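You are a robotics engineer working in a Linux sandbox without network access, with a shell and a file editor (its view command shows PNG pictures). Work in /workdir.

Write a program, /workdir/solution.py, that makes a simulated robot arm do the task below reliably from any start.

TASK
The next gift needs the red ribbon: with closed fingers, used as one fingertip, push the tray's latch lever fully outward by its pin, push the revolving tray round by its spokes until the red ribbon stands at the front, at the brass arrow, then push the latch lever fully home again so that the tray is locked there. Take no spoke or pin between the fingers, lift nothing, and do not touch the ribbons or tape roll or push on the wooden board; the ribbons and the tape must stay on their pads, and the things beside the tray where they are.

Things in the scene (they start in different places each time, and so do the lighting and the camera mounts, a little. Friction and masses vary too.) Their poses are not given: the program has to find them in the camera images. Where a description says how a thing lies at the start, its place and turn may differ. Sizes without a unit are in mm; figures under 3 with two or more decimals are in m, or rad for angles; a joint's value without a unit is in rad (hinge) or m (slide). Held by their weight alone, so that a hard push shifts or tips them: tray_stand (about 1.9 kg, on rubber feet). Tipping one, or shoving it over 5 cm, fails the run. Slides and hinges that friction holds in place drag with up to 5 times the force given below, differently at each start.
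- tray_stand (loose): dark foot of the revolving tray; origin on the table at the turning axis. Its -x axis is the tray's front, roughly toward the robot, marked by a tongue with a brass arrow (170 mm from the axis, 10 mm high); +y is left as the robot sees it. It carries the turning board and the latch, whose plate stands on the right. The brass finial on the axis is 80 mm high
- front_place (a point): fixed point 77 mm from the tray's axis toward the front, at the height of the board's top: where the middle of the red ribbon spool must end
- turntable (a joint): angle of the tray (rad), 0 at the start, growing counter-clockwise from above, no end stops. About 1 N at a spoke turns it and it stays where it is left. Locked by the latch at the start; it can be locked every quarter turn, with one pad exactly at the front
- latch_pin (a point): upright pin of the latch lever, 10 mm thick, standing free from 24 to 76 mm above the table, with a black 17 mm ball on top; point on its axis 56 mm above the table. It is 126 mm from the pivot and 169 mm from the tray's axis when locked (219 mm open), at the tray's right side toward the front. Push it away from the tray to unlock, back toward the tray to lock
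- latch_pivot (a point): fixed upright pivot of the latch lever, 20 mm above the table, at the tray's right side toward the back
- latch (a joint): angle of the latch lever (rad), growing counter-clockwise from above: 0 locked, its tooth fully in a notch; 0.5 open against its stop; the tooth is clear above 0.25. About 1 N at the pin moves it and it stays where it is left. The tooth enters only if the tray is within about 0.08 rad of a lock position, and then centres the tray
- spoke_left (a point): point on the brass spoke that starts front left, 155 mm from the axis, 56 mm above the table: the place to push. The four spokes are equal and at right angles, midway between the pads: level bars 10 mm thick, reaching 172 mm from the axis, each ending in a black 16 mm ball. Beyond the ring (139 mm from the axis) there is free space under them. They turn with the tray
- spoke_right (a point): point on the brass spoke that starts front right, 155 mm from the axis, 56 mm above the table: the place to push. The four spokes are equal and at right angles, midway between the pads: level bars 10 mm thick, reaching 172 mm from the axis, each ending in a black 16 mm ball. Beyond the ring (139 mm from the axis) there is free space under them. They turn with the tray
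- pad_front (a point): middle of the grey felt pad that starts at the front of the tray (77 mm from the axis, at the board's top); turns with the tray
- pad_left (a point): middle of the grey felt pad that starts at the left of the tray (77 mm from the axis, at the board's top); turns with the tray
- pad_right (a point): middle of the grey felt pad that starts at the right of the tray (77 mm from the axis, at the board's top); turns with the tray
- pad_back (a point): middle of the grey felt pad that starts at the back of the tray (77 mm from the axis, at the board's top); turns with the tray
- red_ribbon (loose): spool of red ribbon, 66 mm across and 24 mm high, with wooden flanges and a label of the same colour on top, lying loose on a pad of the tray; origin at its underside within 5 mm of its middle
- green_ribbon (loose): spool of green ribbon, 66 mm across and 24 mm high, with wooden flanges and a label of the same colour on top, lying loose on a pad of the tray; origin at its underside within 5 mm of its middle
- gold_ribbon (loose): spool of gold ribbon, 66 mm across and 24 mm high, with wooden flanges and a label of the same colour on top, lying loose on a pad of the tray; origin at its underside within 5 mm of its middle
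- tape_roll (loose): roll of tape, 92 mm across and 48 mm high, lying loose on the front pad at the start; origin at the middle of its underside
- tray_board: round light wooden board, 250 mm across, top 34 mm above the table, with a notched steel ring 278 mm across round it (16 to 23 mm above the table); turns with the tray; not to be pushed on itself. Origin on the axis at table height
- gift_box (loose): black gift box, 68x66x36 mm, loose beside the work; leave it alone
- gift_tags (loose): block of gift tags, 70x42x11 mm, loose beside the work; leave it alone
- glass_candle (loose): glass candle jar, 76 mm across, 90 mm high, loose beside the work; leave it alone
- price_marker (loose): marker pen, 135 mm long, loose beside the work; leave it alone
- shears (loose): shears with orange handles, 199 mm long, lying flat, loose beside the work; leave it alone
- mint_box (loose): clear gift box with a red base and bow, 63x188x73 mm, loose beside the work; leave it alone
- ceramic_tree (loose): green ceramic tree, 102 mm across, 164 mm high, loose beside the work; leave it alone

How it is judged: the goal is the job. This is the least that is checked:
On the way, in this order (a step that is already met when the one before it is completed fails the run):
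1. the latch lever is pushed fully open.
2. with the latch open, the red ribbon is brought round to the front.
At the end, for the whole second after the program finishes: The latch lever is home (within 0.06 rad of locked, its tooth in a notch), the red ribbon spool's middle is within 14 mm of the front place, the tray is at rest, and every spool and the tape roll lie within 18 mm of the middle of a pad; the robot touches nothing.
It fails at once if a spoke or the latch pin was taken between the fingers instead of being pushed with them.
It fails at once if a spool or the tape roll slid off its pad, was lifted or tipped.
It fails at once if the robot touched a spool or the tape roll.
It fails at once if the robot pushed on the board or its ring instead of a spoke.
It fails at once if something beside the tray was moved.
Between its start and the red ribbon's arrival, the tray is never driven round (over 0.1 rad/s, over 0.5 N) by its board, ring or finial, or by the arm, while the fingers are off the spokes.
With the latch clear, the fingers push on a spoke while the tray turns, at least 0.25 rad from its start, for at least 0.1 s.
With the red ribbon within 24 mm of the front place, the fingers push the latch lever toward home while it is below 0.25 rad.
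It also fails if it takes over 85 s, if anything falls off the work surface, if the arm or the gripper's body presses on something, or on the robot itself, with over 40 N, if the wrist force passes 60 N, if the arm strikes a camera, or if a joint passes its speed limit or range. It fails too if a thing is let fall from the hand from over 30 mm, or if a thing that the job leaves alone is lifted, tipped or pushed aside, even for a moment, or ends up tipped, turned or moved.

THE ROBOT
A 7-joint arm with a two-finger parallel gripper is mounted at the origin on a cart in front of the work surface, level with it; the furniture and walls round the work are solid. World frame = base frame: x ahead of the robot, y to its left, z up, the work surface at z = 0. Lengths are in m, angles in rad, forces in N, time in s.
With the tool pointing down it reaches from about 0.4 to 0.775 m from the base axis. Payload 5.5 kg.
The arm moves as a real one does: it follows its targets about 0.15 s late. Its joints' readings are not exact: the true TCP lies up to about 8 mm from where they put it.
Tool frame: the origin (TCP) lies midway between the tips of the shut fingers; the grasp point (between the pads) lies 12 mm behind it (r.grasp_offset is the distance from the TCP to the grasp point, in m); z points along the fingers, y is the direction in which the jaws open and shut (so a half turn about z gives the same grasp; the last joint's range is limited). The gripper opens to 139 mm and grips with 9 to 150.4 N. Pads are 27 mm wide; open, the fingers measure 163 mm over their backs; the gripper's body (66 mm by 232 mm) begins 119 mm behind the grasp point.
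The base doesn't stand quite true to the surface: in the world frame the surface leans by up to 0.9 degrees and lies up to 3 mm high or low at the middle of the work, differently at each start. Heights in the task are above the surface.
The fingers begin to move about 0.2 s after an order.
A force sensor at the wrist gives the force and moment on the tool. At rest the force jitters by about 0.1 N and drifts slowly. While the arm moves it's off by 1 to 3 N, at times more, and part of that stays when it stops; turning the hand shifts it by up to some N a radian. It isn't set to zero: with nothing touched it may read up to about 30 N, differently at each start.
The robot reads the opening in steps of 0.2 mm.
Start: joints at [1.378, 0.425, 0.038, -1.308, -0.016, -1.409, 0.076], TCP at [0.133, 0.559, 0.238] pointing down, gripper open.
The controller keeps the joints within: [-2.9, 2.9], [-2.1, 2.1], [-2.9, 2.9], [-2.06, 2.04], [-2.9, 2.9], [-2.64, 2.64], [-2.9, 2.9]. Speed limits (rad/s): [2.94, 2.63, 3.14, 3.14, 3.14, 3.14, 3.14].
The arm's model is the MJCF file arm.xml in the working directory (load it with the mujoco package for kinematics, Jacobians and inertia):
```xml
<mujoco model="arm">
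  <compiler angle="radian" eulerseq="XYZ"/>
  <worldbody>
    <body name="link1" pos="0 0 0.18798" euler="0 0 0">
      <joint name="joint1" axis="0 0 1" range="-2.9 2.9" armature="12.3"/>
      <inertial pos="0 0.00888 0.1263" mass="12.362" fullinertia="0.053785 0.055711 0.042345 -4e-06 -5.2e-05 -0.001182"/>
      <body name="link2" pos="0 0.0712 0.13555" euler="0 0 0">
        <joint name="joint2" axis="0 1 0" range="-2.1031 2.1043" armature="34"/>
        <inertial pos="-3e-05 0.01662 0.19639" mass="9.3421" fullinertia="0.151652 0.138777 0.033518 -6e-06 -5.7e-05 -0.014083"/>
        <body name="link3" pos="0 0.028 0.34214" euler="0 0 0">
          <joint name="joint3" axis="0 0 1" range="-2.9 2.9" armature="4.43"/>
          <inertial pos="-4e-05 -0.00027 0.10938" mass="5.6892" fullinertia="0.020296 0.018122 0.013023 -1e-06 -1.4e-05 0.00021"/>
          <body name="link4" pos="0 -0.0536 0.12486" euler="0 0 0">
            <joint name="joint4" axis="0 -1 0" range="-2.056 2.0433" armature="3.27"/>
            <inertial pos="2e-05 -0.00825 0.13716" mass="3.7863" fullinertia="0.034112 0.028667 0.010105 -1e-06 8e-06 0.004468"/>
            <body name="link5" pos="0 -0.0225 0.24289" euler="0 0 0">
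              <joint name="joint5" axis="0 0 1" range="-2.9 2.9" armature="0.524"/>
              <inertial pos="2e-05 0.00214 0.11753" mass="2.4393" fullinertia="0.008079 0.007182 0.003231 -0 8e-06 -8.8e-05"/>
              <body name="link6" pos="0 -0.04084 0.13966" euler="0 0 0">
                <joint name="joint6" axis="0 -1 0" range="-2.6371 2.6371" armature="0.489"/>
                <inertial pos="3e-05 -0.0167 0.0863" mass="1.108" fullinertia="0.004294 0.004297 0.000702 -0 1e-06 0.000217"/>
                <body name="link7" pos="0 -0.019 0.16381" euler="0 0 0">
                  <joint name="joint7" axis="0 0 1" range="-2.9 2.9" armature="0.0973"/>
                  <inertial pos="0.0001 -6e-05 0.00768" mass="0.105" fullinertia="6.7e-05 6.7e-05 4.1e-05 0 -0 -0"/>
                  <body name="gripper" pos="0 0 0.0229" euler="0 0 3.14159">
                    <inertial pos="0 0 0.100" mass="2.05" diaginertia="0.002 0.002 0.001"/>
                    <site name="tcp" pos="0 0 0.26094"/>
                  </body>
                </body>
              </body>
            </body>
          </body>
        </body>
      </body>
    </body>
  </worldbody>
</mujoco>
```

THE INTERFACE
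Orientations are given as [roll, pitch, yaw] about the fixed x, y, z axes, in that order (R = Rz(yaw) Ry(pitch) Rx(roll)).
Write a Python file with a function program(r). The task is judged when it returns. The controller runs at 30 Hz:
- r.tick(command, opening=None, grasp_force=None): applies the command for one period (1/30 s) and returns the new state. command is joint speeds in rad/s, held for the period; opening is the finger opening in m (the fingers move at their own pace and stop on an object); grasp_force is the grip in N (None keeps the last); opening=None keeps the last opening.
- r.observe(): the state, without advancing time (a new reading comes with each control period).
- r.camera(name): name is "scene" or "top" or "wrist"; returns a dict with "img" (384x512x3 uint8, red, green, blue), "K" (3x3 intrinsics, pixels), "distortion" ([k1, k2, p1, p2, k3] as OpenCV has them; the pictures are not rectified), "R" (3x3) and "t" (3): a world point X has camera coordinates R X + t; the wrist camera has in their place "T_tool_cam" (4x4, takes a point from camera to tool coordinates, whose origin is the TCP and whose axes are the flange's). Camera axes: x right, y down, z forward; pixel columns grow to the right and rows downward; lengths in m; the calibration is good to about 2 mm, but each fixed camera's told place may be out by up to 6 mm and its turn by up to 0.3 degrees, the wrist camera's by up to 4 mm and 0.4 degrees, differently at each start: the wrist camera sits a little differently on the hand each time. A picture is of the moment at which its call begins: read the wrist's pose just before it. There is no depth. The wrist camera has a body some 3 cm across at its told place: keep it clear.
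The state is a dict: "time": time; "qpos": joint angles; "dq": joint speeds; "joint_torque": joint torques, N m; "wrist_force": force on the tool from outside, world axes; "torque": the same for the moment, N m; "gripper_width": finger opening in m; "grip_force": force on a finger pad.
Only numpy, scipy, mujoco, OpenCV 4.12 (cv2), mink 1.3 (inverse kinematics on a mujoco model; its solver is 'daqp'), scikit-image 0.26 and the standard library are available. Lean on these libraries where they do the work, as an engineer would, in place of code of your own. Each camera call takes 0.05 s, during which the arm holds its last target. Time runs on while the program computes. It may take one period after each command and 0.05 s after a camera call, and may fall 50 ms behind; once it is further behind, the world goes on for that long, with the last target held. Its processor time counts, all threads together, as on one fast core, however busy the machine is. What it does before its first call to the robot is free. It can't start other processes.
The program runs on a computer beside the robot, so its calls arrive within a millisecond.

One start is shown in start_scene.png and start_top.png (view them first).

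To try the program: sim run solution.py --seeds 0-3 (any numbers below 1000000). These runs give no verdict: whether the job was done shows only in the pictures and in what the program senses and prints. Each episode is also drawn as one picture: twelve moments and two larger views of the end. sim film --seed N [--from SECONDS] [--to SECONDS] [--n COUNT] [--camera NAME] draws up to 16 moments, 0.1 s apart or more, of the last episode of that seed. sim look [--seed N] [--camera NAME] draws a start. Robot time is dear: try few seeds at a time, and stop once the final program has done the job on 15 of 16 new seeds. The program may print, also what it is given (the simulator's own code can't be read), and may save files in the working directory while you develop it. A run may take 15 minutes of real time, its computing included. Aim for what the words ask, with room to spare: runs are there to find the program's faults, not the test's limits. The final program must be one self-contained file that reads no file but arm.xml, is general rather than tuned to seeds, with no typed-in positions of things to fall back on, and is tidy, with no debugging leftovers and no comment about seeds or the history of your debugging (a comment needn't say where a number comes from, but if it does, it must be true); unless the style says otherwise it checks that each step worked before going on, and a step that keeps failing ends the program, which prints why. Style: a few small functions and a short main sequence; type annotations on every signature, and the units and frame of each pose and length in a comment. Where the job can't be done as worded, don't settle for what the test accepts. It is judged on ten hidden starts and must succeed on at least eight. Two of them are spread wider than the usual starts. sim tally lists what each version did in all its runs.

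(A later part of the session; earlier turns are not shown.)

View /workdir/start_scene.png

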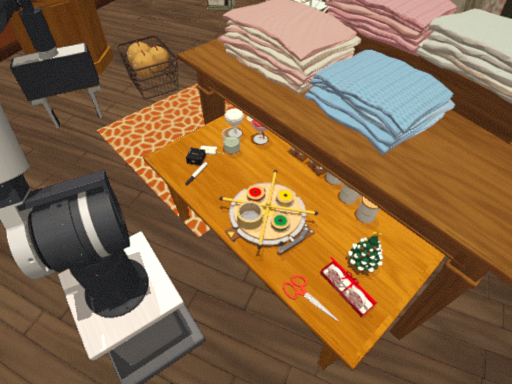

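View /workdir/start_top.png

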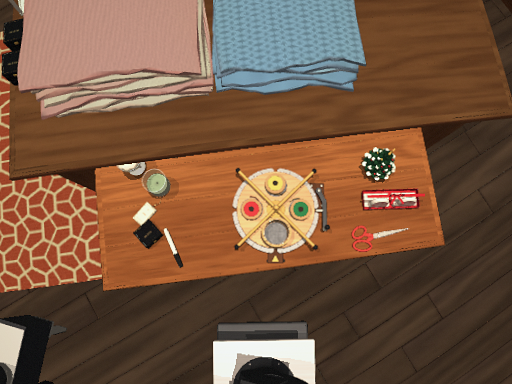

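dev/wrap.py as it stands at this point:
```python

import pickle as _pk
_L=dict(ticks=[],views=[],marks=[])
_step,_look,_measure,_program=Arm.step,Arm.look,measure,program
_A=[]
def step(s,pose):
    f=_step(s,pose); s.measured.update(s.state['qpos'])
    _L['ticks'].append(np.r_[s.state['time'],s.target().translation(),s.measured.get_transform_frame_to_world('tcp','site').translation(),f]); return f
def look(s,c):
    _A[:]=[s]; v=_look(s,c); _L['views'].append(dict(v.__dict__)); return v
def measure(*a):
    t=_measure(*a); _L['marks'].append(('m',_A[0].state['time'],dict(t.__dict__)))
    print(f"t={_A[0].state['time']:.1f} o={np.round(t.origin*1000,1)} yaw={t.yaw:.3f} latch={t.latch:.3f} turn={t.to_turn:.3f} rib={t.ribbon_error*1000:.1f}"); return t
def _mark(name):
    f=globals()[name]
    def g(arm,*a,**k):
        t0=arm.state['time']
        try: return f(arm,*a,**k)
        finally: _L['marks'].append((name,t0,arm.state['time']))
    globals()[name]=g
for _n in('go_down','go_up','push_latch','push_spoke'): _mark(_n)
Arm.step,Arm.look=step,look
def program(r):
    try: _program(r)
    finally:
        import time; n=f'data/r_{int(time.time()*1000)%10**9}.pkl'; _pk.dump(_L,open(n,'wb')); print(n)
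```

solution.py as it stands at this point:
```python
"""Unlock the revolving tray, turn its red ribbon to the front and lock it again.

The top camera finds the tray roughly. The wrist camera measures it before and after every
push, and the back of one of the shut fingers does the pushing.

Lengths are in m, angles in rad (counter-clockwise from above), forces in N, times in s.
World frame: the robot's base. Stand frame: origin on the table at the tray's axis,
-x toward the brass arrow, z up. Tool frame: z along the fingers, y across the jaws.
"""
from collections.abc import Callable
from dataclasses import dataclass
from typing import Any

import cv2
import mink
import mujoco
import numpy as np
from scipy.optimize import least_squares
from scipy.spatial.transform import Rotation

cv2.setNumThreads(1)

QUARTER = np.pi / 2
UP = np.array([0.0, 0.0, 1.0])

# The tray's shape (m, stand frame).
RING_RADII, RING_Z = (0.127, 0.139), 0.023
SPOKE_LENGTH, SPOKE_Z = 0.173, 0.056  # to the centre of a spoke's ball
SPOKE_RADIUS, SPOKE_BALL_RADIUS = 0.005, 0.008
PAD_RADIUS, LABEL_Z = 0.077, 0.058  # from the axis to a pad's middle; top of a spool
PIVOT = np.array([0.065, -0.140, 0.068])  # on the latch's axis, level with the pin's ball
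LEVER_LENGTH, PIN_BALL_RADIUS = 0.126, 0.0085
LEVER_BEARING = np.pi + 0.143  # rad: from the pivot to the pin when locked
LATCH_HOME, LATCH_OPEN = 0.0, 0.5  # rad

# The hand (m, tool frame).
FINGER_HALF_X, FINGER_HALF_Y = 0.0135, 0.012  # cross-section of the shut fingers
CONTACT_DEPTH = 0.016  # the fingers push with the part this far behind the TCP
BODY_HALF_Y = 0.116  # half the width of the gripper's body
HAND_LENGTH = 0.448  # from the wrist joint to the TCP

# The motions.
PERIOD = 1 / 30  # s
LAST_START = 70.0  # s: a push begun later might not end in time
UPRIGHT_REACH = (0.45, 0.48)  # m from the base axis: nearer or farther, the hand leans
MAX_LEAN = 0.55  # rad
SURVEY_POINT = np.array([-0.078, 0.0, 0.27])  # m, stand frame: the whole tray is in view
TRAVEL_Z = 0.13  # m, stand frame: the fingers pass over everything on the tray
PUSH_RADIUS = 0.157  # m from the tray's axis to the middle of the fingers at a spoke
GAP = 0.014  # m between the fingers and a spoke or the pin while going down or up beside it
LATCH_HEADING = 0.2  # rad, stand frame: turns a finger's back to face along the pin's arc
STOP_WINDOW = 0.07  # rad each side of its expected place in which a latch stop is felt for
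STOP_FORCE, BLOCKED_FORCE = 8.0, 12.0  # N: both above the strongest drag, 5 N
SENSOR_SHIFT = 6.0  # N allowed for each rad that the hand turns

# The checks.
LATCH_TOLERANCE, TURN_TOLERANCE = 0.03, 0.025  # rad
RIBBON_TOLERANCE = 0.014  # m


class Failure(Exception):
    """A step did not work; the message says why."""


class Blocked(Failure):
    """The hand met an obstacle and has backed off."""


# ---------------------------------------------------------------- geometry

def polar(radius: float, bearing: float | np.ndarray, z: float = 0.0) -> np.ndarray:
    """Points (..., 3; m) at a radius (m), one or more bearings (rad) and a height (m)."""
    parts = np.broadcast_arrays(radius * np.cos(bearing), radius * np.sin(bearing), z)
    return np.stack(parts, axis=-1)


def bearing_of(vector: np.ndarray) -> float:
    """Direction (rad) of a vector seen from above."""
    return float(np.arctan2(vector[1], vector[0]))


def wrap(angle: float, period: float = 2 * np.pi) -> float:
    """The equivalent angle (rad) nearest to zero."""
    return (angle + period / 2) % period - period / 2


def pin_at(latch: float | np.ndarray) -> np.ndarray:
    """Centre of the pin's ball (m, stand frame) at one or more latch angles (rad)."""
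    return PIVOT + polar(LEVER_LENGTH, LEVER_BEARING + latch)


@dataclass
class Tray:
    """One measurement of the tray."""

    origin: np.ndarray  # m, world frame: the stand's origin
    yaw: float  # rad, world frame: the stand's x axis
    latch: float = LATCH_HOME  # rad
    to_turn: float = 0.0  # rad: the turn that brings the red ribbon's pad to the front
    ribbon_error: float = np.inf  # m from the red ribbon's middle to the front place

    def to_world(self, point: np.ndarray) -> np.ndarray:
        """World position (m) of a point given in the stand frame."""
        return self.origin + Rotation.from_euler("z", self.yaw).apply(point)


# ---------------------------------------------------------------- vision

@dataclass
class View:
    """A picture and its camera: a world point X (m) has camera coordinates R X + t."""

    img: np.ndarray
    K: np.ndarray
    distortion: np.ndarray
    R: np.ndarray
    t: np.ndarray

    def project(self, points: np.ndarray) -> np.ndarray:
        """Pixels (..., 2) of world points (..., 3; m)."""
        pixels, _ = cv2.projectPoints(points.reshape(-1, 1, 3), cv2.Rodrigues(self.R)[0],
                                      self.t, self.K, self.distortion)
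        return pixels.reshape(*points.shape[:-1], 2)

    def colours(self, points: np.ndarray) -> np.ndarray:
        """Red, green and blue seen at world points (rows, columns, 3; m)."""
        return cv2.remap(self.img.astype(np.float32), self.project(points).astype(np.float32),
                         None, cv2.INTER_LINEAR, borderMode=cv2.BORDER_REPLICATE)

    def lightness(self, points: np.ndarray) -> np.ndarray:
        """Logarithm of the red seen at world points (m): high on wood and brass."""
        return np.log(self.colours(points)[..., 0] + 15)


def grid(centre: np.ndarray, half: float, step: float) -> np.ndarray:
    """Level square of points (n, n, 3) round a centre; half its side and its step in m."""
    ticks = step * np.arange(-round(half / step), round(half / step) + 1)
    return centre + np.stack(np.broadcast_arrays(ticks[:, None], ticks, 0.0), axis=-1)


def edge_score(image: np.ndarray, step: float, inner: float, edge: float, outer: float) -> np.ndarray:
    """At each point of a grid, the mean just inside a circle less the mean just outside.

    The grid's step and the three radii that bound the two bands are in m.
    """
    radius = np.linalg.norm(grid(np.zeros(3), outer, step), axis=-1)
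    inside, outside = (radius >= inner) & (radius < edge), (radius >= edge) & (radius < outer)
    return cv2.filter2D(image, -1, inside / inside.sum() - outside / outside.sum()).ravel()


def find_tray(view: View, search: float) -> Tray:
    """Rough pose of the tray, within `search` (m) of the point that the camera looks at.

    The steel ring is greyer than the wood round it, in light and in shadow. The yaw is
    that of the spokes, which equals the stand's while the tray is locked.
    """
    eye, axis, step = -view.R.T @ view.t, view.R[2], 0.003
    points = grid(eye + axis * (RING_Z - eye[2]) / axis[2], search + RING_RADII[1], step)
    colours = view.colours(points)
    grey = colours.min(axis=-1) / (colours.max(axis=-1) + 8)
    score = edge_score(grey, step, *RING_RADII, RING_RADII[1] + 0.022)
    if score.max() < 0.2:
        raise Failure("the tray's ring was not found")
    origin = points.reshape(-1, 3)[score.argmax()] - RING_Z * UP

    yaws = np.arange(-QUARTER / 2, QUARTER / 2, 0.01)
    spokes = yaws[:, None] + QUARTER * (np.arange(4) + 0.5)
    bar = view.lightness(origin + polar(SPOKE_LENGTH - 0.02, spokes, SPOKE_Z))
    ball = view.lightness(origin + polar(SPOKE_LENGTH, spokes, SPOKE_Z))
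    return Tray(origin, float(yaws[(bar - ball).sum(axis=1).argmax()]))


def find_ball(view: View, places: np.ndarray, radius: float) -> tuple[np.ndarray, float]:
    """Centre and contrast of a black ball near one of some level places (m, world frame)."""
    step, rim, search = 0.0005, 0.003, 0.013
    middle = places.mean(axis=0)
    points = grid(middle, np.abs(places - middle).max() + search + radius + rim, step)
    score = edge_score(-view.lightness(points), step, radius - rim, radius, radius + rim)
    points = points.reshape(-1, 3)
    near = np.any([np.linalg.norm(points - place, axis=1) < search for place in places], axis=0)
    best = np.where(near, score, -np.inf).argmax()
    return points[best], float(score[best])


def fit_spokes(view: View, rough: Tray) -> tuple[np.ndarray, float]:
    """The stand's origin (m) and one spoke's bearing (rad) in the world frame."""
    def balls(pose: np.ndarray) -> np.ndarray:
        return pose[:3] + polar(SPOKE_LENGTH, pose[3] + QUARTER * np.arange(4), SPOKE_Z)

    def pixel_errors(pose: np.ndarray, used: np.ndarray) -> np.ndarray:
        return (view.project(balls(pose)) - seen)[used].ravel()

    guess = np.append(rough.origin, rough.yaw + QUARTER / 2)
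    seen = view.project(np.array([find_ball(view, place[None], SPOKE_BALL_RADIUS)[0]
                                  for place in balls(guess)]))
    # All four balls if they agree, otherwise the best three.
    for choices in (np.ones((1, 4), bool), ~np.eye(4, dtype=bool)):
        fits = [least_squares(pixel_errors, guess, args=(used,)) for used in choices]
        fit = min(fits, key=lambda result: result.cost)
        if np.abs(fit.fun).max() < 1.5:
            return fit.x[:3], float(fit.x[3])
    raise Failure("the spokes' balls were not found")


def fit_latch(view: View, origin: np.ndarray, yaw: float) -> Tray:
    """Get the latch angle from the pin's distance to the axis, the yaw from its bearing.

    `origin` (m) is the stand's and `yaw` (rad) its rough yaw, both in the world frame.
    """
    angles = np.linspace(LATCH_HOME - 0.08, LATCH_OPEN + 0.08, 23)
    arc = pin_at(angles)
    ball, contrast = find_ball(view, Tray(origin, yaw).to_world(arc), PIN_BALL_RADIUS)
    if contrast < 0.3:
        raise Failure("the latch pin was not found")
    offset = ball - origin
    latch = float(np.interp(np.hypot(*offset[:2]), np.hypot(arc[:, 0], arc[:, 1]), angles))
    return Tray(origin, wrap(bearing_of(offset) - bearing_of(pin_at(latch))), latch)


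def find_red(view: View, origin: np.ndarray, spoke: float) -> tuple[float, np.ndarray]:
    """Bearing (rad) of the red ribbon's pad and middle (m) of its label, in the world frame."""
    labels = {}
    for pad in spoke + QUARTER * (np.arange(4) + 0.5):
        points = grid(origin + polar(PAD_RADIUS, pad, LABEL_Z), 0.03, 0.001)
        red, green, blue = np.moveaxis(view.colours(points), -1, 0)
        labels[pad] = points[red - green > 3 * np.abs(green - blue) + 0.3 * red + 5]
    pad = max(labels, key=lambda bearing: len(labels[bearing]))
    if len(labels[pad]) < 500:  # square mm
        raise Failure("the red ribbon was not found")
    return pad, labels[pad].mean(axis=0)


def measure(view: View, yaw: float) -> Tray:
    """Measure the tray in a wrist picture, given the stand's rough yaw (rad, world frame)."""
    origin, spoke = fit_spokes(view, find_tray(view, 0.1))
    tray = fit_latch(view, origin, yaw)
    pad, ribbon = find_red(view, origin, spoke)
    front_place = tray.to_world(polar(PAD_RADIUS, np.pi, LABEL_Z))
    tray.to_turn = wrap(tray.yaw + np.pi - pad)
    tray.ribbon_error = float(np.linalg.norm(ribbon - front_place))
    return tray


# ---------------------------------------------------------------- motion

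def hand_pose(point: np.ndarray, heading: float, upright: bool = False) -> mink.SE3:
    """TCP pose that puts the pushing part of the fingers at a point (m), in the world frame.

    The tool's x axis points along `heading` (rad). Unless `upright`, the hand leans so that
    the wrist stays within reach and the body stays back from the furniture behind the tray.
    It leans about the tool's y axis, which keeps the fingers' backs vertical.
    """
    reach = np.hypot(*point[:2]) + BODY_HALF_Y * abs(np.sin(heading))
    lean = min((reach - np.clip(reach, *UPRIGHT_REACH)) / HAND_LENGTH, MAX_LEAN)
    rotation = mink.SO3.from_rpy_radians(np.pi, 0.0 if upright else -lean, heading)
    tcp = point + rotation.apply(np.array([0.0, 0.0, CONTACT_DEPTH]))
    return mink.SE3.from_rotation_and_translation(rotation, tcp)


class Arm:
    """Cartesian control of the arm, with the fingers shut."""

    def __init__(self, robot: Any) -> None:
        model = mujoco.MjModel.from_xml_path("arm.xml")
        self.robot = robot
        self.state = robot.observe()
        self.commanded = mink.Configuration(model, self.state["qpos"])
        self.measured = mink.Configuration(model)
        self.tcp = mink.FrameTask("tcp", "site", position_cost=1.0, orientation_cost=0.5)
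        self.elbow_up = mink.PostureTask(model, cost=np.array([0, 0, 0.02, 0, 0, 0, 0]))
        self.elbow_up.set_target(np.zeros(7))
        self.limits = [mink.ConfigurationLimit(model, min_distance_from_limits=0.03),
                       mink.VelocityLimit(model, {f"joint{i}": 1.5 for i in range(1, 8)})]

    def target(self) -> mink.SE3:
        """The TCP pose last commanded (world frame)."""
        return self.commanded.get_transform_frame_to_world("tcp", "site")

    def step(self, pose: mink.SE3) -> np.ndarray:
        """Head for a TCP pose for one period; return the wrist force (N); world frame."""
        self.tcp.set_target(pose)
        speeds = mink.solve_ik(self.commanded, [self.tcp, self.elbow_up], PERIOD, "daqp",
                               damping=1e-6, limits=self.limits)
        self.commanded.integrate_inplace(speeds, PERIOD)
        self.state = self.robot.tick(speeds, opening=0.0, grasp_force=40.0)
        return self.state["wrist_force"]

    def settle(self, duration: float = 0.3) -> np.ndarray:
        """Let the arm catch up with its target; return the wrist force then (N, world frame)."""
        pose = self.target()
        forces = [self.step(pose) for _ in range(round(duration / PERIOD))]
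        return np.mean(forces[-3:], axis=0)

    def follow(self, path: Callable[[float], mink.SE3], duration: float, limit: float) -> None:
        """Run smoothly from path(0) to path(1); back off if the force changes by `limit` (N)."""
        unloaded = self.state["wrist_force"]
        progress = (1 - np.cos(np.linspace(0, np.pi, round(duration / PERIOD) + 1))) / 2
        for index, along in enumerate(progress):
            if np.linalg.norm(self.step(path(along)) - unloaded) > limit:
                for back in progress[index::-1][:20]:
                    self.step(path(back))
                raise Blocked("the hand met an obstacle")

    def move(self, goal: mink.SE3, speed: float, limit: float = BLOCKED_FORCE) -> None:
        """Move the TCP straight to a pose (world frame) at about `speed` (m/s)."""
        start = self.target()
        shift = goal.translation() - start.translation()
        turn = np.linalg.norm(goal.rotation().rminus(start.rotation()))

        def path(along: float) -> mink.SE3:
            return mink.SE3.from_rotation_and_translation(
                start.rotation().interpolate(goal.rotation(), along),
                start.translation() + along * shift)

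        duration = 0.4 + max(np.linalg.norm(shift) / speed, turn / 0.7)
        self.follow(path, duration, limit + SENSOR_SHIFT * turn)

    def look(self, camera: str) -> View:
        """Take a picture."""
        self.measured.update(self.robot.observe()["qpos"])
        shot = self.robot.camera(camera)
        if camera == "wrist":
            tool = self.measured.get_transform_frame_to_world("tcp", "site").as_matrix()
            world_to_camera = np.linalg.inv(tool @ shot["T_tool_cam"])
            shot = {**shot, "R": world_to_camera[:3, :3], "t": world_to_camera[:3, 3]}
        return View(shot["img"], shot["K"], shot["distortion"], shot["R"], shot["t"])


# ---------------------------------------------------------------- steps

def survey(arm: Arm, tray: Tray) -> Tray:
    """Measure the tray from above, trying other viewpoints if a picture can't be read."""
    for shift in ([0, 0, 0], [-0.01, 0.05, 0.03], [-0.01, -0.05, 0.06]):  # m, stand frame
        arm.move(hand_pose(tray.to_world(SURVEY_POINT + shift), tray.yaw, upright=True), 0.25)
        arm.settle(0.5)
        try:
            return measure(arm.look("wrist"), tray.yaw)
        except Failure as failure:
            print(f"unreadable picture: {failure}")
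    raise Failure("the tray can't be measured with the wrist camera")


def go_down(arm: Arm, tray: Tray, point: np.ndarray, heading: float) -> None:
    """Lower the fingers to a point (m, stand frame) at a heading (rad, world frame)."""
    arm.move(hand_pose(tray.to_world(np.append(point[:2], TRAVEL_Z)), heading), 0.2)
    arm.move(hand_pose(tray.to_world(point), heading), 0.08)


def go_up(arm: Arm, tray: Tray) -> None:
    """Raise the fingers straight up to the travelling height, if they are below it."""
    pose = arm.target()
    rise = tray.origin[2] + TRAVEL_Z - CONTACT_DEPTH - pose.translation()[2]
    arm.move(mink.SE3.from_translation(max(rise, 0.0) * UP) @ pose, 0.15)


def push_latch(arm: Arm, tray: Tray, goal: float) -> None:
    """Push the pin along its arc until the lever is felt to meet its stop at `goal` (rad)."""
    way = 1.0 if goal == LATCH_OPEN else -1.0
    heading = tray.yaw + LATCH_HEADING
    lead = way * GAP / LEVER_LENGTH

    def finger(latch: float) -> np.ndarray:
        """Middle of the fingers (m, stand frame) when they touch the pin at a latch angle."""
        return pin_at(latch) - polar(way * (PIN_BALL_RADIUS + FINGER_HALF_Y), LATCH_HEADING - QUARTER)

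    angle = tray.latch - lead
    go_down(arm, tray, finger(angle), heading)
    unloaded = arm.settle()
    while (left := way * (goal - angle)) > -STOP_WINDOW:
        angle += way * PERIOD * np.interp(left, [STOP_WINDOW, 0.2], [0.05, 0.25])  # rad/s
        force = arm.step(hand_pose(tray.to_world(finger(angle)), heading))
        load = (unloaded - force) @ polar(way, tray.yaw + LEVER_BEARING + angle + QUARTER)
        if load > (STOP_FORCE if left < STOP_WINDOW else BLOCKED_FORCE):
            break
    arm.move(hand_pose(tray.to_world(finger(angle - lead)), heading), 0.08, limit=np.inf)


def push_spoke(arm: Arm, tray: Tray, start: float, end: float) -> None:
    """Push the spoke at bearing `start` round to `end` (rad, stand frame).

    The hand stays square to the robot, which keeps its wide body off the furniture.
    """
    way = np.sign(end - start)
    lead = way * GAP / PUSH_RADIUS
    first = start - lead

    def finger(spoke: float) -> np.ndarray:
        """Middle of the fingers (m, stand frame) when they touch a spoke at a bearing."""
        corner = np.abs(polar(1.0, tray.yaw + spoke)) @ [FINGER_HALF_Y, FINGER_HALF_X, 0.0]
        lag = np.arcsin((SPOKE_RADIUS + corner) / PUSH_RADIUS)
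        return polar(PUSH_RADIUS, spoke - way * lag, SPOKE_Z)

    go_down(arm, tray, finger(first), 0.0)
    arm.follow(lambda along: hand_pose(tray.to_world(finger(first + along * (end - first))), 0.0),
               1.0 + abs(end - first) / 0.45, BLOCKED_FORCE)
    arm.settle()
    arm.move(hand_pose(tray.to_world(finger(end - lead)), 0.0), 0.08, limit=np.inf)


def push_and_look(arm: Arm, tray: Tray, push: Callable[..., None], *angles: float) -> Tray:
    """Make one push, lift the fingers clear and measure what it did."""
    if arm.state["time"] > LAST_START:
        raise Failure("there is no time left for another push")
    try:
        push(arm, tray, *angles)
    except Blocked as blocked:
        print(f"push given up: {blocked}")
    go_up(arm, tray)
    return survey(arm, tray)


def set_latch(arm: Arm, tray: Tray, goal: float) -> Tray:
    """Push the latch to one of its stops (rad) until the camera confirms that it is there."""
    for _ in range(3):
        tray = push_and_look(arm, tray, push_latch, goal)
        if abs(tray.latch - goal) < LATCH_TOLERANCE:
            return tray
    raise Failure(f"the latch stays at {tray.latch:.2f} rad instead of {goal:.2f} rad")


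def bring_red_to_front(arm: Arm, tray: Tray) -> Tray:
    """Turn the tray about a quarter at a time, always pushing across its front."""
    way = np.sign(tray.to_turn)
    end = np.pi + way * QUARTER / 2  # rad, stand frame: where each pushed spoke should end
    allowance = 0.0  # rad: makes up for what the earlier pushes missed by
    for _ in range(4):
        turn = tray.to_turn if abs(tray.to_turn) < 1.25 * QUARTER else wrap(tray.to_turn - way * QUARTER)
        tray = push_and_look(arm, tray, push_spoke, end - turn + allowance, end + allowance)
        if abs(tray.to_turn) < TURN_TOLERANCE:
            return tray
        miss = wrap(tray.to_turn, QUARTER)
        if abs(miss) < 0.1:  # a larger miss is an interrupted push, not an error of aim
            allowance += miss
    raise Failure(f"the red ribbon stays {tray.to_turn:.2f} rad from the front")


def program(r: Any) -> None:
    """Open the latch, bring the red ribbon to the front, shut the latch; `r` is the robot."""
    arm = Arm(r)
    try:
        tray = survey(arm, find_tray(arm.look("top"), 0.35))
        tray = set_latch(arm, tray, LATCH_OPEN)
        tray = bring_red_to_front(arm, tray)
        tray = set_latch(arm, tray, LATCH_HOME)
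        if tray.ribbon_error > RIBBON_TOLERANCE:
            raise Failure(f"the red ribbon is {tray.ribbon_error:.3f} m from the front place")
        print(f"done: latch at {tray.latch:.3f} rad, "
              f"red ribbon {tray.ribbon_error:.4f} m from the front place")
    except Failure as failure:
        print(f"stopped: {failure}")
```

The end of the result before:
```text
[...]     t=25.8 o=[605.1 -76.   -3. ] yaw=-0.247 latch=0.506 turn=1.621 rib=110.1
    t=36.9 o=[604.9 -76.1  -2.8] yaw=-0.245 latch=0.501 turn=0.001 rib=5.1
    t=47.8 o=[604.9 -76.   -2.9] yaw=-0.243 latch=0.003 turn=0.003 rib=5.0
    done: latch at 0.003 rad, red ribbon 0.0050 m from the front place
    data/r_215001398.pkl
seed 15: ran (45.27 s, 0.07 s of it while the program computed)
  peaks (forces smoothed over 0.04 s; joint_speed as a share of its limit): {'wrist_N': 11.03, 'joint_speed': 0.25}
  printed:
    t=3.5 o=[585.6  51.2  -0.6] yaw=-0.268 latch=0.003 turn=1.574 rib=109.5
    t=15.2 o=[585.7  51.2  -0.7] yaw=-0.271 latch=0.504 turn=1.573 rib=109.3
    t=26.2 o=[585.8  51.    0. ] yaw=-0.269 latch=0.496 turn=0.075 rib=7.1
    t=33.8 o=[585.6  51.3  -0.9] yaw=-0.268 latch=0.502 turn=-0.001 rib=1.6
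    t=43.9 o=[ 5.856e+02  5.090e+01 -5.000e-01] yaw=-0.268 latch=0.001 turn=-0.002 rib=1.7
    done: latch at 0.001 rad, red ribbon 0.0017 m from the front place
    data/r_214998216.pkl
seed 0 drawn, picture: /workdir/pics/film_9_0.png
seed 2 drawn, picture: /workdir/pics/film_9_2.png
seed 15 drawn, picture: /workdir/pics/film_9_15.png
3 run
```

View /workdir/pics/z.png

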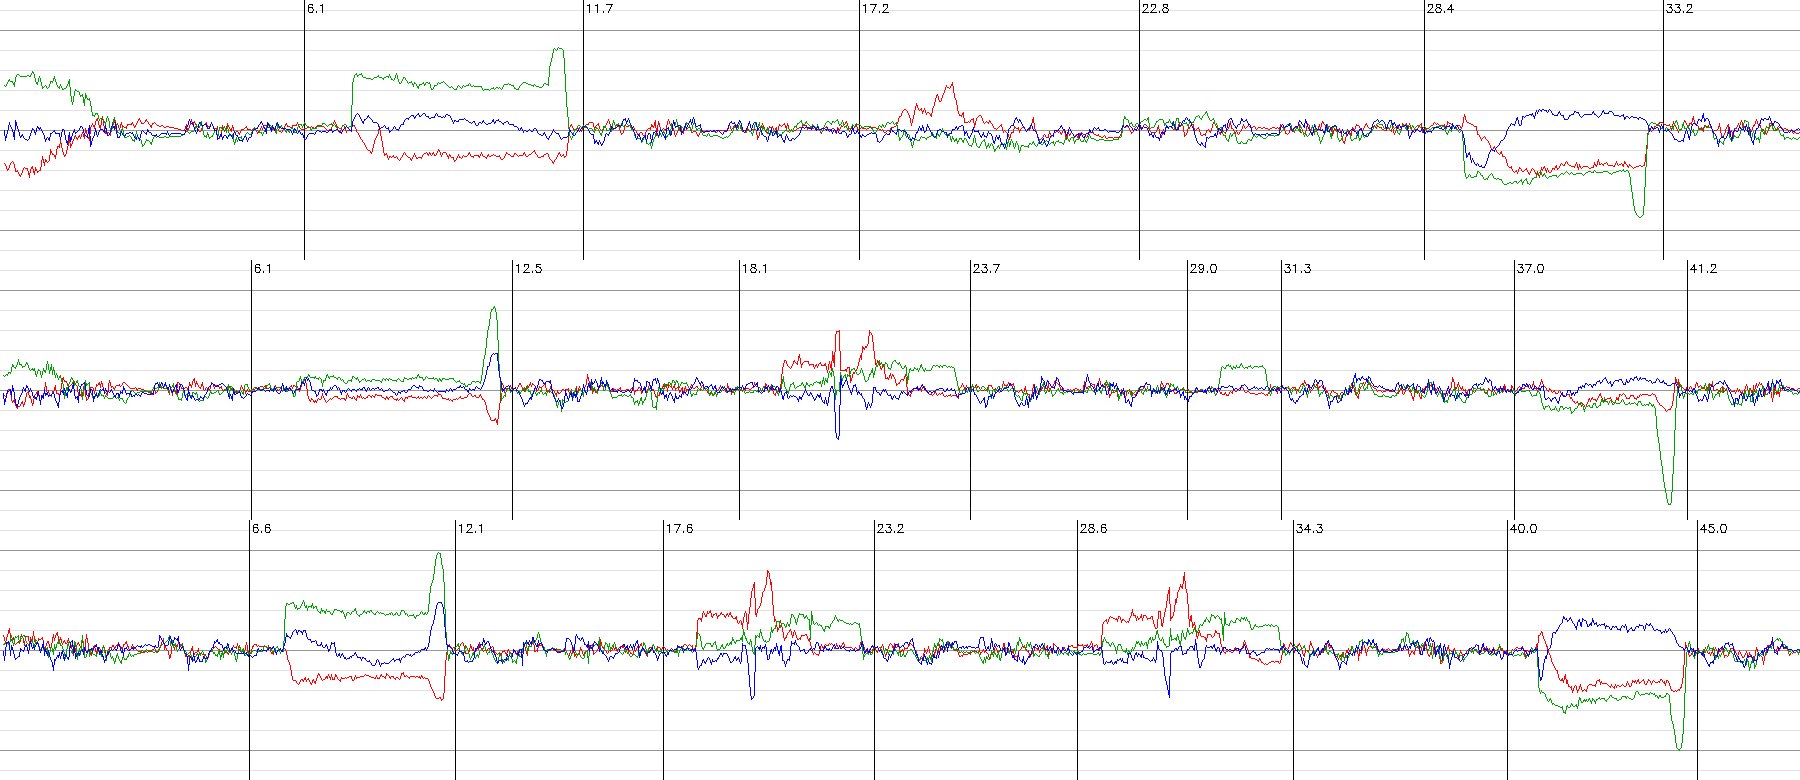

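```bash
cd /workdir; cat > dev/contacts.py <<'E'
import sys;sys.path.insert(0,'.')
import solution as S,pickle,numpy as np
np.set_printoptions(precision=1,suppress=True)
for f in sys.argv[1:]:
    L=pickle.load(open(f,'rb')); T=np.array(L['ticks']); print(f); t0=None
    for m in L['marks']:
        if m[0]=='m': tr=S.Tray(**m[2])
        if m[0]=='go_down': t0=m[2]
        if m[0] in('push_latch','push_spoke'):
            W=T[(T[:,0]>t0)&(T[:,0]<=m[2])]; F=W[:,7:10]-W[:8,7:10].mean(0); n=np.linalg.norm(F[:,:2],axis=1)
            on=np.convolve(n>1.1,np.ones(4),'valid')==4; i=on.argmax()
            print(' ',m[0],'travel before contact %.1f mm'%(1000*np.linalg.norm(W[i,4:7]-W[0,4:7])),'median %.1f peak %.1f'%(np.median(n[i:]),np.linalg.norm(F,axis=1).max()),'tcp z',(W[:,6].min()-tr.origin[2]).round(4))
E
python dev/contacts.py data/r_*; sim film --seed 15 --from 18 --to 23.4 --n 12 --camera wrist
```

```text
data/r_214990341.pkl
  push_latch travel before contact 16.4 mm median 5.1 peak 8.5 tcp z 0.052
  push_spoke travel before contact 11.8 mm median 1.7 peak 4.7 tcp z 0.0398
  push_latch travel before contact 11.5 mm median 6.0 peak 9.8 tcp z 0.0519
data/r_214998216.pkl
  push_latch travel before contact 29.4 mm median 1.3 peak 9.5 tcp z 0.0522
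  push_spoke travel before contact 21.0 mm median 2.6 peak 7.9 tcp z 0.04
  push_spoke travel before contact 10.9 mm median 2.4 peak 2.9 tcp z 0.0403
  push_latch travel before contact 7.0 mm median 1.6 peak 11.5 tcp z 0.0519
data/r_215001398.pkl
  push_latch travel before contact 15.4 mm median 5.0 peak 12.3 tcp z 0.0521
  push_spoke travel before contact 15.4 mm median 3.4 peak 8.0 tcp z 0.0395
  push_spoke travel before contact 7.7 mm median 3.1 peak 7.6 tcp z 0.0396
  push_latch travel before contact 11.9 mm median 5.5 peak 10.5 tcp z 0.0521
picture: /workdir/pics/part_1_15.png
```

View /workdir/pics/part_1_15.png

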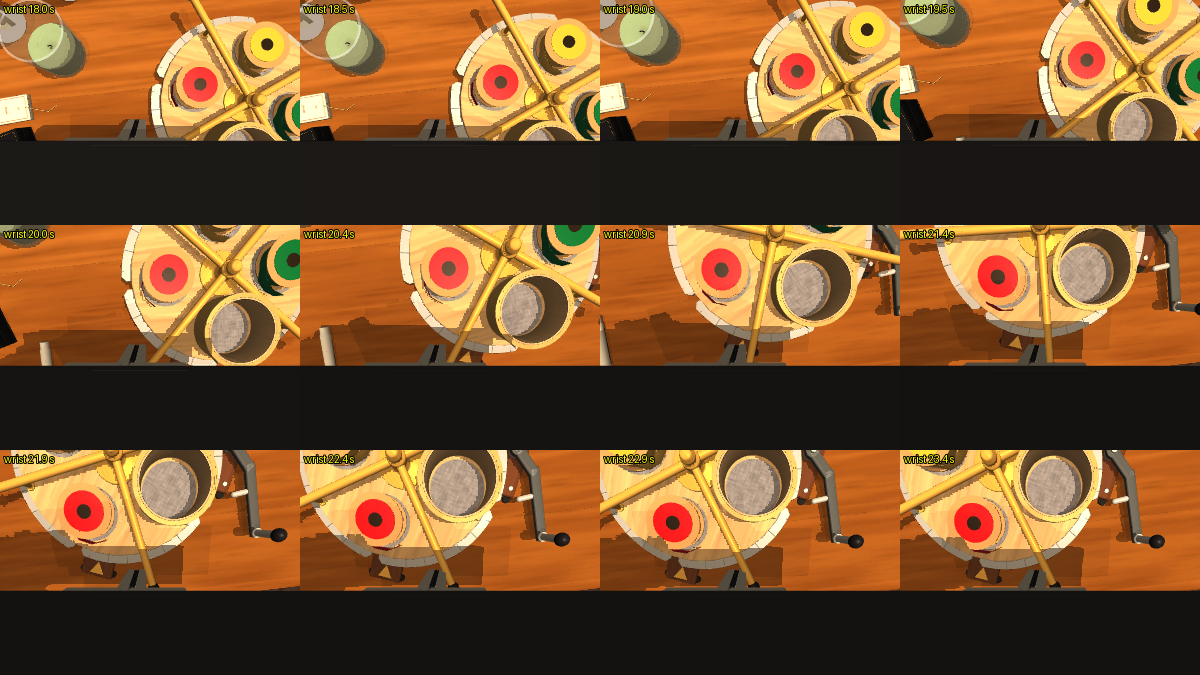

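```bash
cd /workdir; cat > dev/tip.py <<'E'
import sys;sys.path.insert(0,'.')
import solution as S,pickle,numpy as np,cv2,glob,mujoco
from scipy.spatial.transform import Rotation as Ro
np.set_printoptions(precision=4,suppress=True)
rows=[]
for f in sorted(glob.glob('data/r_*')):
    L=pickle.load(open(f,'rb')); T=np.array(L['ticks']); ms=[m for m in L['marks'] if m[0]=='m']; ims=[]
    for k in (0,1):
        v=S.View(**L['views'][1+k]); tr=S.Tray(**ms[k][2]); i=np.searchsorted(T[:,0],ms[k][1]-.001); tcp=T[i,4:7]
        yaw=S.find_tray(S.View(**L['views'][0]),.35).yaw if k==0 else ms[0][2]['yaw']
        R=Ro.from_euler('xyz',[np.pi,0,yaw]); print(f,R.inv().apply(-v.R.T@v.t-tcp),v.K[0,0],v.K[:2,2])
        P=tcp+R.apply([[.0135,-.012,0],[.0135,0,0],[.0135,.012,0],[.0135,-.012,-.08],[.0135,0,-.08],[.0135,.012,-.08]]); u=v.project(P)
        x0,y0=195,190; im=cv2.resize(v.img[y0:y0+70,x0:x0+80,::-1],None,fx=8,fy=8,interpolation=cv2.INTER_NEAREST)
        for p in u: cv2.circle(im,tuple(((p-[x0,y0]+.5)*8).astype(int).tolist()),3,(0,255,0),-1)
        ims.append(im)
    rows.append(np.vstack(ims))
cv2.imwrite('pics/z.png',np.hstack(rows))
E
python dev/tip.py
```

View /workdir/pics/z.png

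```text
data/r_214990341.pkl [ 0.071   0.0148 -0.2414] 320.1430446651933 [252.4037 195.0323]
data/r_214990341.pkl [ 0.0711  0.0148 -0.2414] 320.1430446651933 [252.4037 195.0323]
data/r_214998216.pkl [ 0.071   0.0148 -0.2414] 320.1430446651933 [252.4037 195.0323]
data/r_214998216.pkl [ 0.071   0.0148 -0.2414] 320.1430446651933 [252.4037 195.0323]
data/r_215001398.pkl [ 0.0711  0.0147 -0.2414] 320.1430446651933 [252.4037 195.0323]
data/r_215001398.pkl [ 0.0712  0.0146 -0.2414] 320.1430446651933 [252.4037 195.0323]
```

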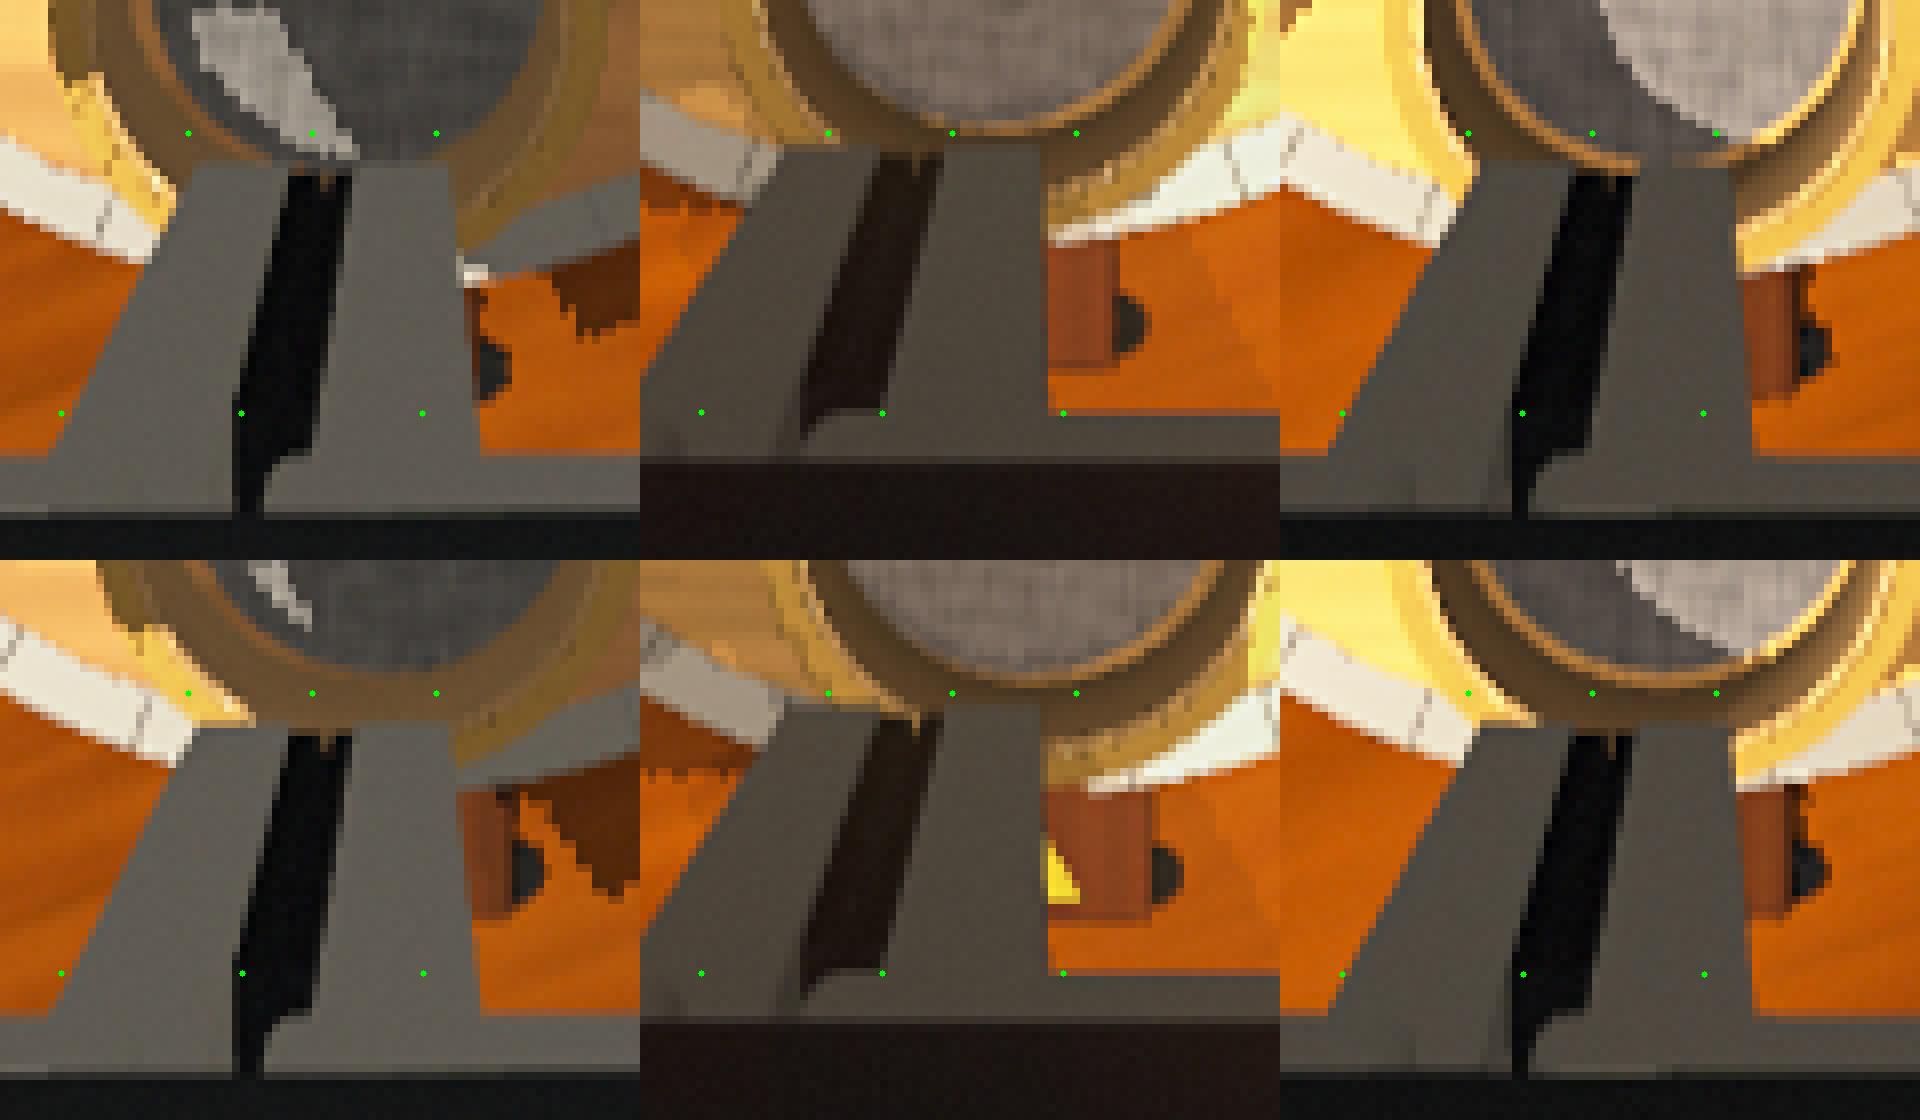

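```bash
cd /workdir; for s in $(seq 0 19); do p=$(sim look --seed $s --camera wrist | awk '{print $2}'); mv $p data/look/wrist_$s.png; done; cat > dev/tip2.py <<'E'
import sys;sys.path.insert(0,'.')
import solution as S,pickle,numpy as np,cv2,glob
np.set_printoptions(precision=1,suppress=True)
w=pickle.load(open(glob.glob('data/p0_*')[0],'rb'))['wrist'];W=np.linalg.inv(w['T_tool_cam']); out=[];ims=[]
for s in range(20):
    v=S.View(cv2.imread(f'data/look/wrist_{s}.png')[...,::-1].copy(),w['K'],w['distortion'],W[:3,:3],W[:3,3]); r=[]
    for sg in(-1,1):
        g=S.grid(np.array([.005,sg*.072,0]),.02,.00025); c=v.colours(g); ims.append(c.astype(np.uint8)[::-1,:,::-1])
        row=c[np.abs(g[:,0,0]-.003).argmin()-2:][:5].mean((0,2)); d=np.gradient(cv2.GaussianBlur(row,(1,0),sigmaX=.1,sigmaY=2).ravel())*sg
        j=d.argmax(); y=g[0,j,1]
        col=c[:,j+sg*14-3:j+sg*14+4].mean(1); q=col[:,2]/(col.sum(1)+1); i=np.gradient(cv2.GaussianBlur(q,(1,0),sigmaX=.1,sigmaY=2).ravel())[70:].argmin()+70
        r+=[g[i,0,0],y]
    out.append(r);print(s,np.array(r)*1000)
o=np.array(out)*1000;print(o.mean(0),np.median(o,0),o.std(0))
cv2.imwrite('pics/z.png',np.vstack([np.hstack(ims[i*10:i*10+10]) for i in range(4)]))
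E
python dev/tip2.py
```

View /workdir/pics/z.png

```text
0 [  8.2 -81.7  10.2  80.5]
1 [  8.  -86.5  10.2  77.2]
2 [  8.2 -81.5  10.   79.7]
3 [  8.5 -86.5  10.2  82. ]
4 [  8.5 -87.2  17.8  83.5]
5 [ 16.2 -91.   20.2  86.5]
6 [  8.2 -84.2  17.5  82.7]
7 [  7.8 -86.8  10.2  80.5]
8 [  8.5 -86.5  10.2  79.5]
9 [  8.5 -85.   18.2  84.2]
10 [  8.2 -85.8  10.8  76.5]
11 [  8.8 -79.2   9.8  81. ]
12 [  2.5 -88.8  18.   82.7]
13 [  8.8 -84.   18.8  84.7]
14 [  8.5 -82.7  10.   81.2]
15 [ 14.  -91.   10.2  77.8]
16 [  8.  -83.5   9.8  79. ]
17 [ 17.8 -91.   19.8  84. ]
18 [  8.2 -82.2   9.8  79.7]
19 [  2.5 -89.2  10.2  78.8]
[  8.9 -85.7  13.1  81.1] [  8.4 -86.1  10.2  80.7] [3.5 3.3 4.1 2.6]
/workdir/dev/tip2.py:11: RuntimeWarning: Mean of empty slice.
  col=c[:,j+sg*14-3:j+sg*14+4].mean(1); q=col[:,2]/(col.sum(1)+1); i=np.gradient(cv2.GaussianBlur(q,(1,0),sigmaX=.1,sigmaY=2).ravel())[70:].argmin()+70
numpy/_core/_methods.py:136: RuntimeWarning: invalid value encountered in divide
  ret = um.true_divide(
```

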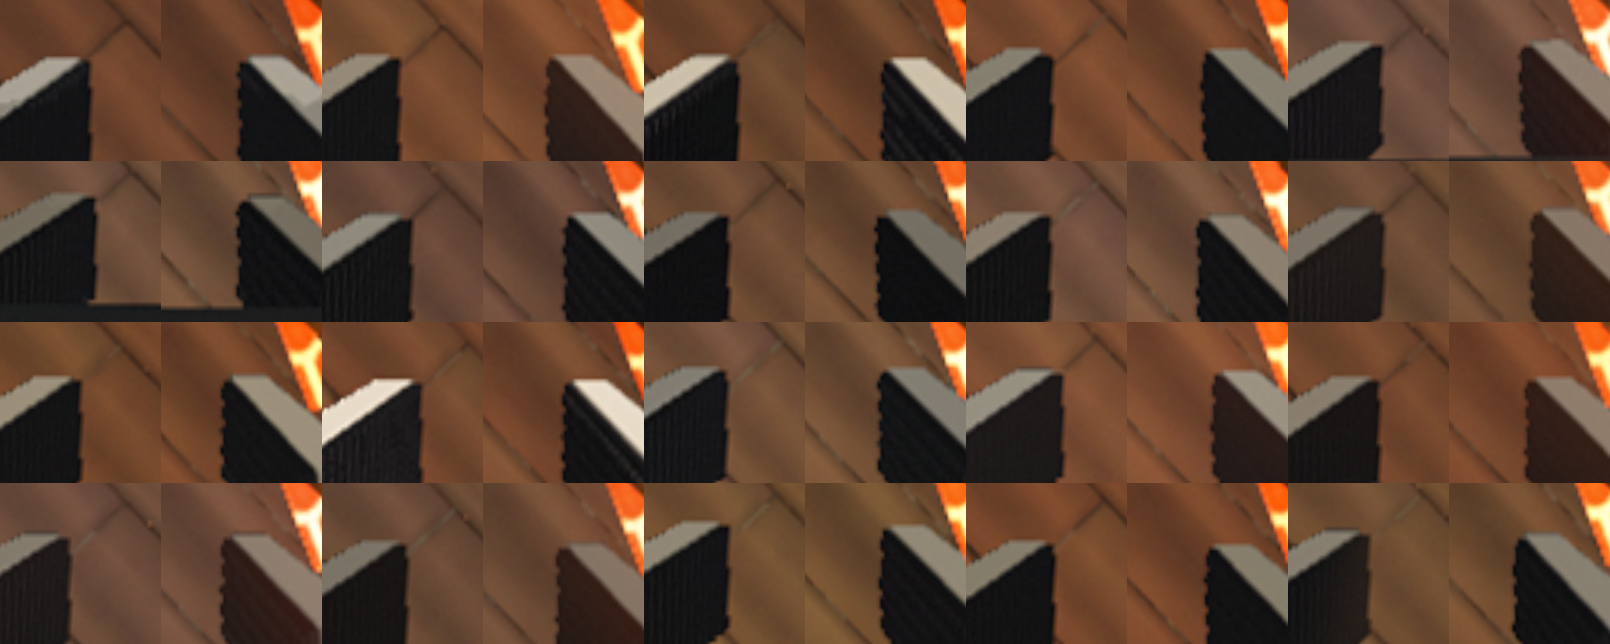

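```bash
cd /workdir; python - <<'E'
s=open('solution.py').read()
s=s.replace('''CONTACT_DEPTH = 0.016''','''SEAM_END = np.array([0.012, 0.0, 0.0])  # where the shut pads end, on the wrist camera's side
CONTACT_DEPTH = 0.016''')
s=s.replace('''PUSH_RADIUS = 0.157  # m from the tray's axis to the middle of the fingers at a spoke
''','''PUSH_RADII = (0.149, 0.160)  # m from the tray's axis to the fingers: see push_spoke
''')
s=s.replace('''    The hand stays square to the robot, which keeps its wide body off the furniture.
''','''    The hand stays square to the robot, which keeps its wide body off the furniture. The more
    squarely a finger's back meets the spoke, the nearer the tray's axis it runs, so that its
    outer corner doesn't wedge on the spoke's ball.
''')
s=s.replace("lead = way * GAP / PUSH_RADIUS","lead = way * GAP / PUSH_RADII[0]")
s=s.replace('''        corner = np.abs(polar(1.0, tray.yaw + spoke)) @ [FINGER_HALF_Y, FINGER_HALF_X, 0.0]
        lag = np.arcsin((SPOKE_RADIUS + corner) / PUSH_RADIUS)
        return polar(PUSH_RADIUS, spoke - way * lag, SPOKE_Z)
''','''        square, aslant, _ = np.abs(polar(1.0, tray.yaw + spoke))
        radius = np.interp(aslant, [0, 1], PUSH_RADII)
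        behind = SPOKE_RADIUS + square * FINGER_HALF_Y + aslant * FINGER_HALF_X
        return polar(radius, spoke - way * np.arcsin(behind / radius), SPOKE_Z)
''')
s=s.replace('''def find_tray(''','''def find_mount_error(view: View) -> np.ndarray:
    """How far (m, tool frame) the fingertip appears from its place in a tool-frame view.

    The landmark is the end of the black seam that the pads make between the grey fingers.
    """
    step = 0.00025
    points = grid(SEAM_END, 0.014, step)
    x, y, _ = np.moveaxis(grid(np.zeros(3), 0.005, step), -1, 0)
    seam = (x < 0) & (np.abs(y) < 0.003)
    border = (x < 0.002) & ~seam
    score = cv2.filter2D(view.lightness(points), -1, border / border.sum() - seam / seam.sum())
    score[np.linalg.norm(points - SEAM_END, axis=-1) > 0.008] = 0.0
    if score.max() < 0.2:
        raise Failure("the shut fingertips were not found")
    return points.reshape(-1, 3)[score.argmax()] - SEAM_END


def find_tray(''')
s=s.replace('''    def look(self, camera: str) -> View:
        """Take a picture."""
        self.measured.update(self.robot.observe()["qpos"])
        shot = self.robot.camera(camera)
        if camera == "wrist":
            tool = self.measured.get_transform_frame_to_world("tcp", "site").as_matrix()
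            world_to_camera = np.linalg.inv(tool @ shot["T_tool_cam"])
            shot = {**shot, "R": world_to_camera[:3, :3], "t": world_to_camera[:3, 3]}
        return View(shot["img"], shot["K"], shot["distortion"], shot["R"], shot["t"])
''','''    def top_view(self) -> View:
        """A picture from the top camera, in the world frame."""
        shot = self.robot.camera("top")
        return View(shot["img"], shot["K"], shot["distortion"], shot["R"], shot["t"])

    def wrist_view(self) -> View:
        """A wrist picture in the world frame, with the camera's mount corrected."""
        self.measured.update(self.robot.observe()["qpos"])
        shot = self.robot.camera("wrist")

        def view_from(camera_pose: np.ndarray) -> View:
            inverse = np.linalg.inv(camera_pose)
            return View(shot["img"], shot["K"], shot["distortion"], inverse[:3, :3], inverse[:3, 3])

        mount = np.array(shot["T_tool_cam"])
        mount[:3, 3] -= find_mount_error(view_from(mount))
        return view_from(self.measured.get_transform_frame_to_world("tcp", "site").as_matrix() @ mount)
''')
s=s.replace('arm.look("wrist")','arm.wrist_view()').replace('arm.look("top")','arm.top_view()')
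s=s.replace('a world point X (m) has camera coordinates R X + t."""','a point X (m) has camera coordinates R X + t.\n\n    Points are in the world frame unless the view is said to be in the tool frame.\n    """').replace("of world points","of points").replace("at world points","at points")
open('solution.py','w').write(s)
s=open('dev/wrap.py').read()
s=s.replace("_step,_look,_measure,_program=Arm.step,Arm.look,measure,program","_step,_top,_wr,_measure,_program,_fm=Arm.step,Arm.top_view,Arm.wrist_view,measure,program,find_mount_error")
s=s.replace("""def look(s,c):
    _A[:]=[s]; v=_look(s,c); _L['views'].append(dict(v.__dict__)); return v""","""def _lk(f):
    def g(s):
        _A[:]=[s]; v=f(s); _L['views'].append(dict(v.__dict__)); return v
    return g
_M=[0]
def find_mount_error(v):
    _M[0]=_fm(v); return _M[0]""").replace("Arm.step,Arm.look=step,look","Arm.step,Arm.top_view,Arm.wrist_view=step,_lk(_top),_lk(_wr)").replace("rib={t.ribbon_error*1000:.1f}","rib={t.ribbon_error*1000:.1f} mount={_M[0][:2]*1000}")
open('dev/wrap.py','w').write(s)
E
cat > dev/tip3.py <<'E'
import sys;sys.path.insert(0,'.')
import solution as S,pickle,numpy as np,cv2,glob
np.set_printoptions(precision=2,suppress=True)
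w=pickle.load(open(glob.glob('data/p0_*')[0],'rb'))['wrist2'];W=np.linalg.inv(w['T_tool_cam'])
f2=cv2.filter2D;sc=[]
def g(*a): r=f2(*a); sc.append(r); return r
cv2.filter2D=g
def e(im): r=S.find_mount_error(S.View(im,w['K'],w['distortion'],W[:3,:3],W[:3,3])); return f'{r[:2]*1000}({sc[-1].max():.2f})'
print(e(w['img']))
for f in sorted(glob.glob('data/p1_*')): d=pickle.load(open(f,'rb')); print(f,*[e(d[k]['img']) for k in('w1','w2','w3')])
for f in sorted(glob.glob('data/r_*')): d=pickle.load(open(f,'rb')); print(f,*[e(v['img']) for v in d['views'][1:]])
E
python dev/tip3.py
```

```text
[-2.75  0.25](1.15)
data/p1_-84.pkl [-1.   -0.75](0.87) [-0.75 -0.75](0.70) [-0.75 -0.75](0.60)
data/p1_168.pkl [-3.5  -1.75](1.31) [-3.75 -1.75](1.30) [-3.75 -1.75](1.13)
data/p1_42.pkl [-0.75 -4.75](0.67) [-0.75 -4.75](0.52) [-0.75 -4.75](0.60)
data/r_214990341.pkl [-2.75  0.25](1.12) [-2.75  0.25](1.19) [-2.75  0.25](1.37) [-2.75  0.25](1.37)
data/r_214998216.pkl [-0.75 -4.75](0.51) [-1.   -4.75](0.59) [-0.5  -4.75](0.61) [-0.5  -4.75](0.59) [-0.5  -4.75](0.60)
data/r_215001398.pkl [-2.5  0.5](1.23) [-2.75  0.5 ](1.09) [-2.5  0.5](1.47) [-2.75  0.5 ](1.38) [-2.75  0.5 ](1.37)
```

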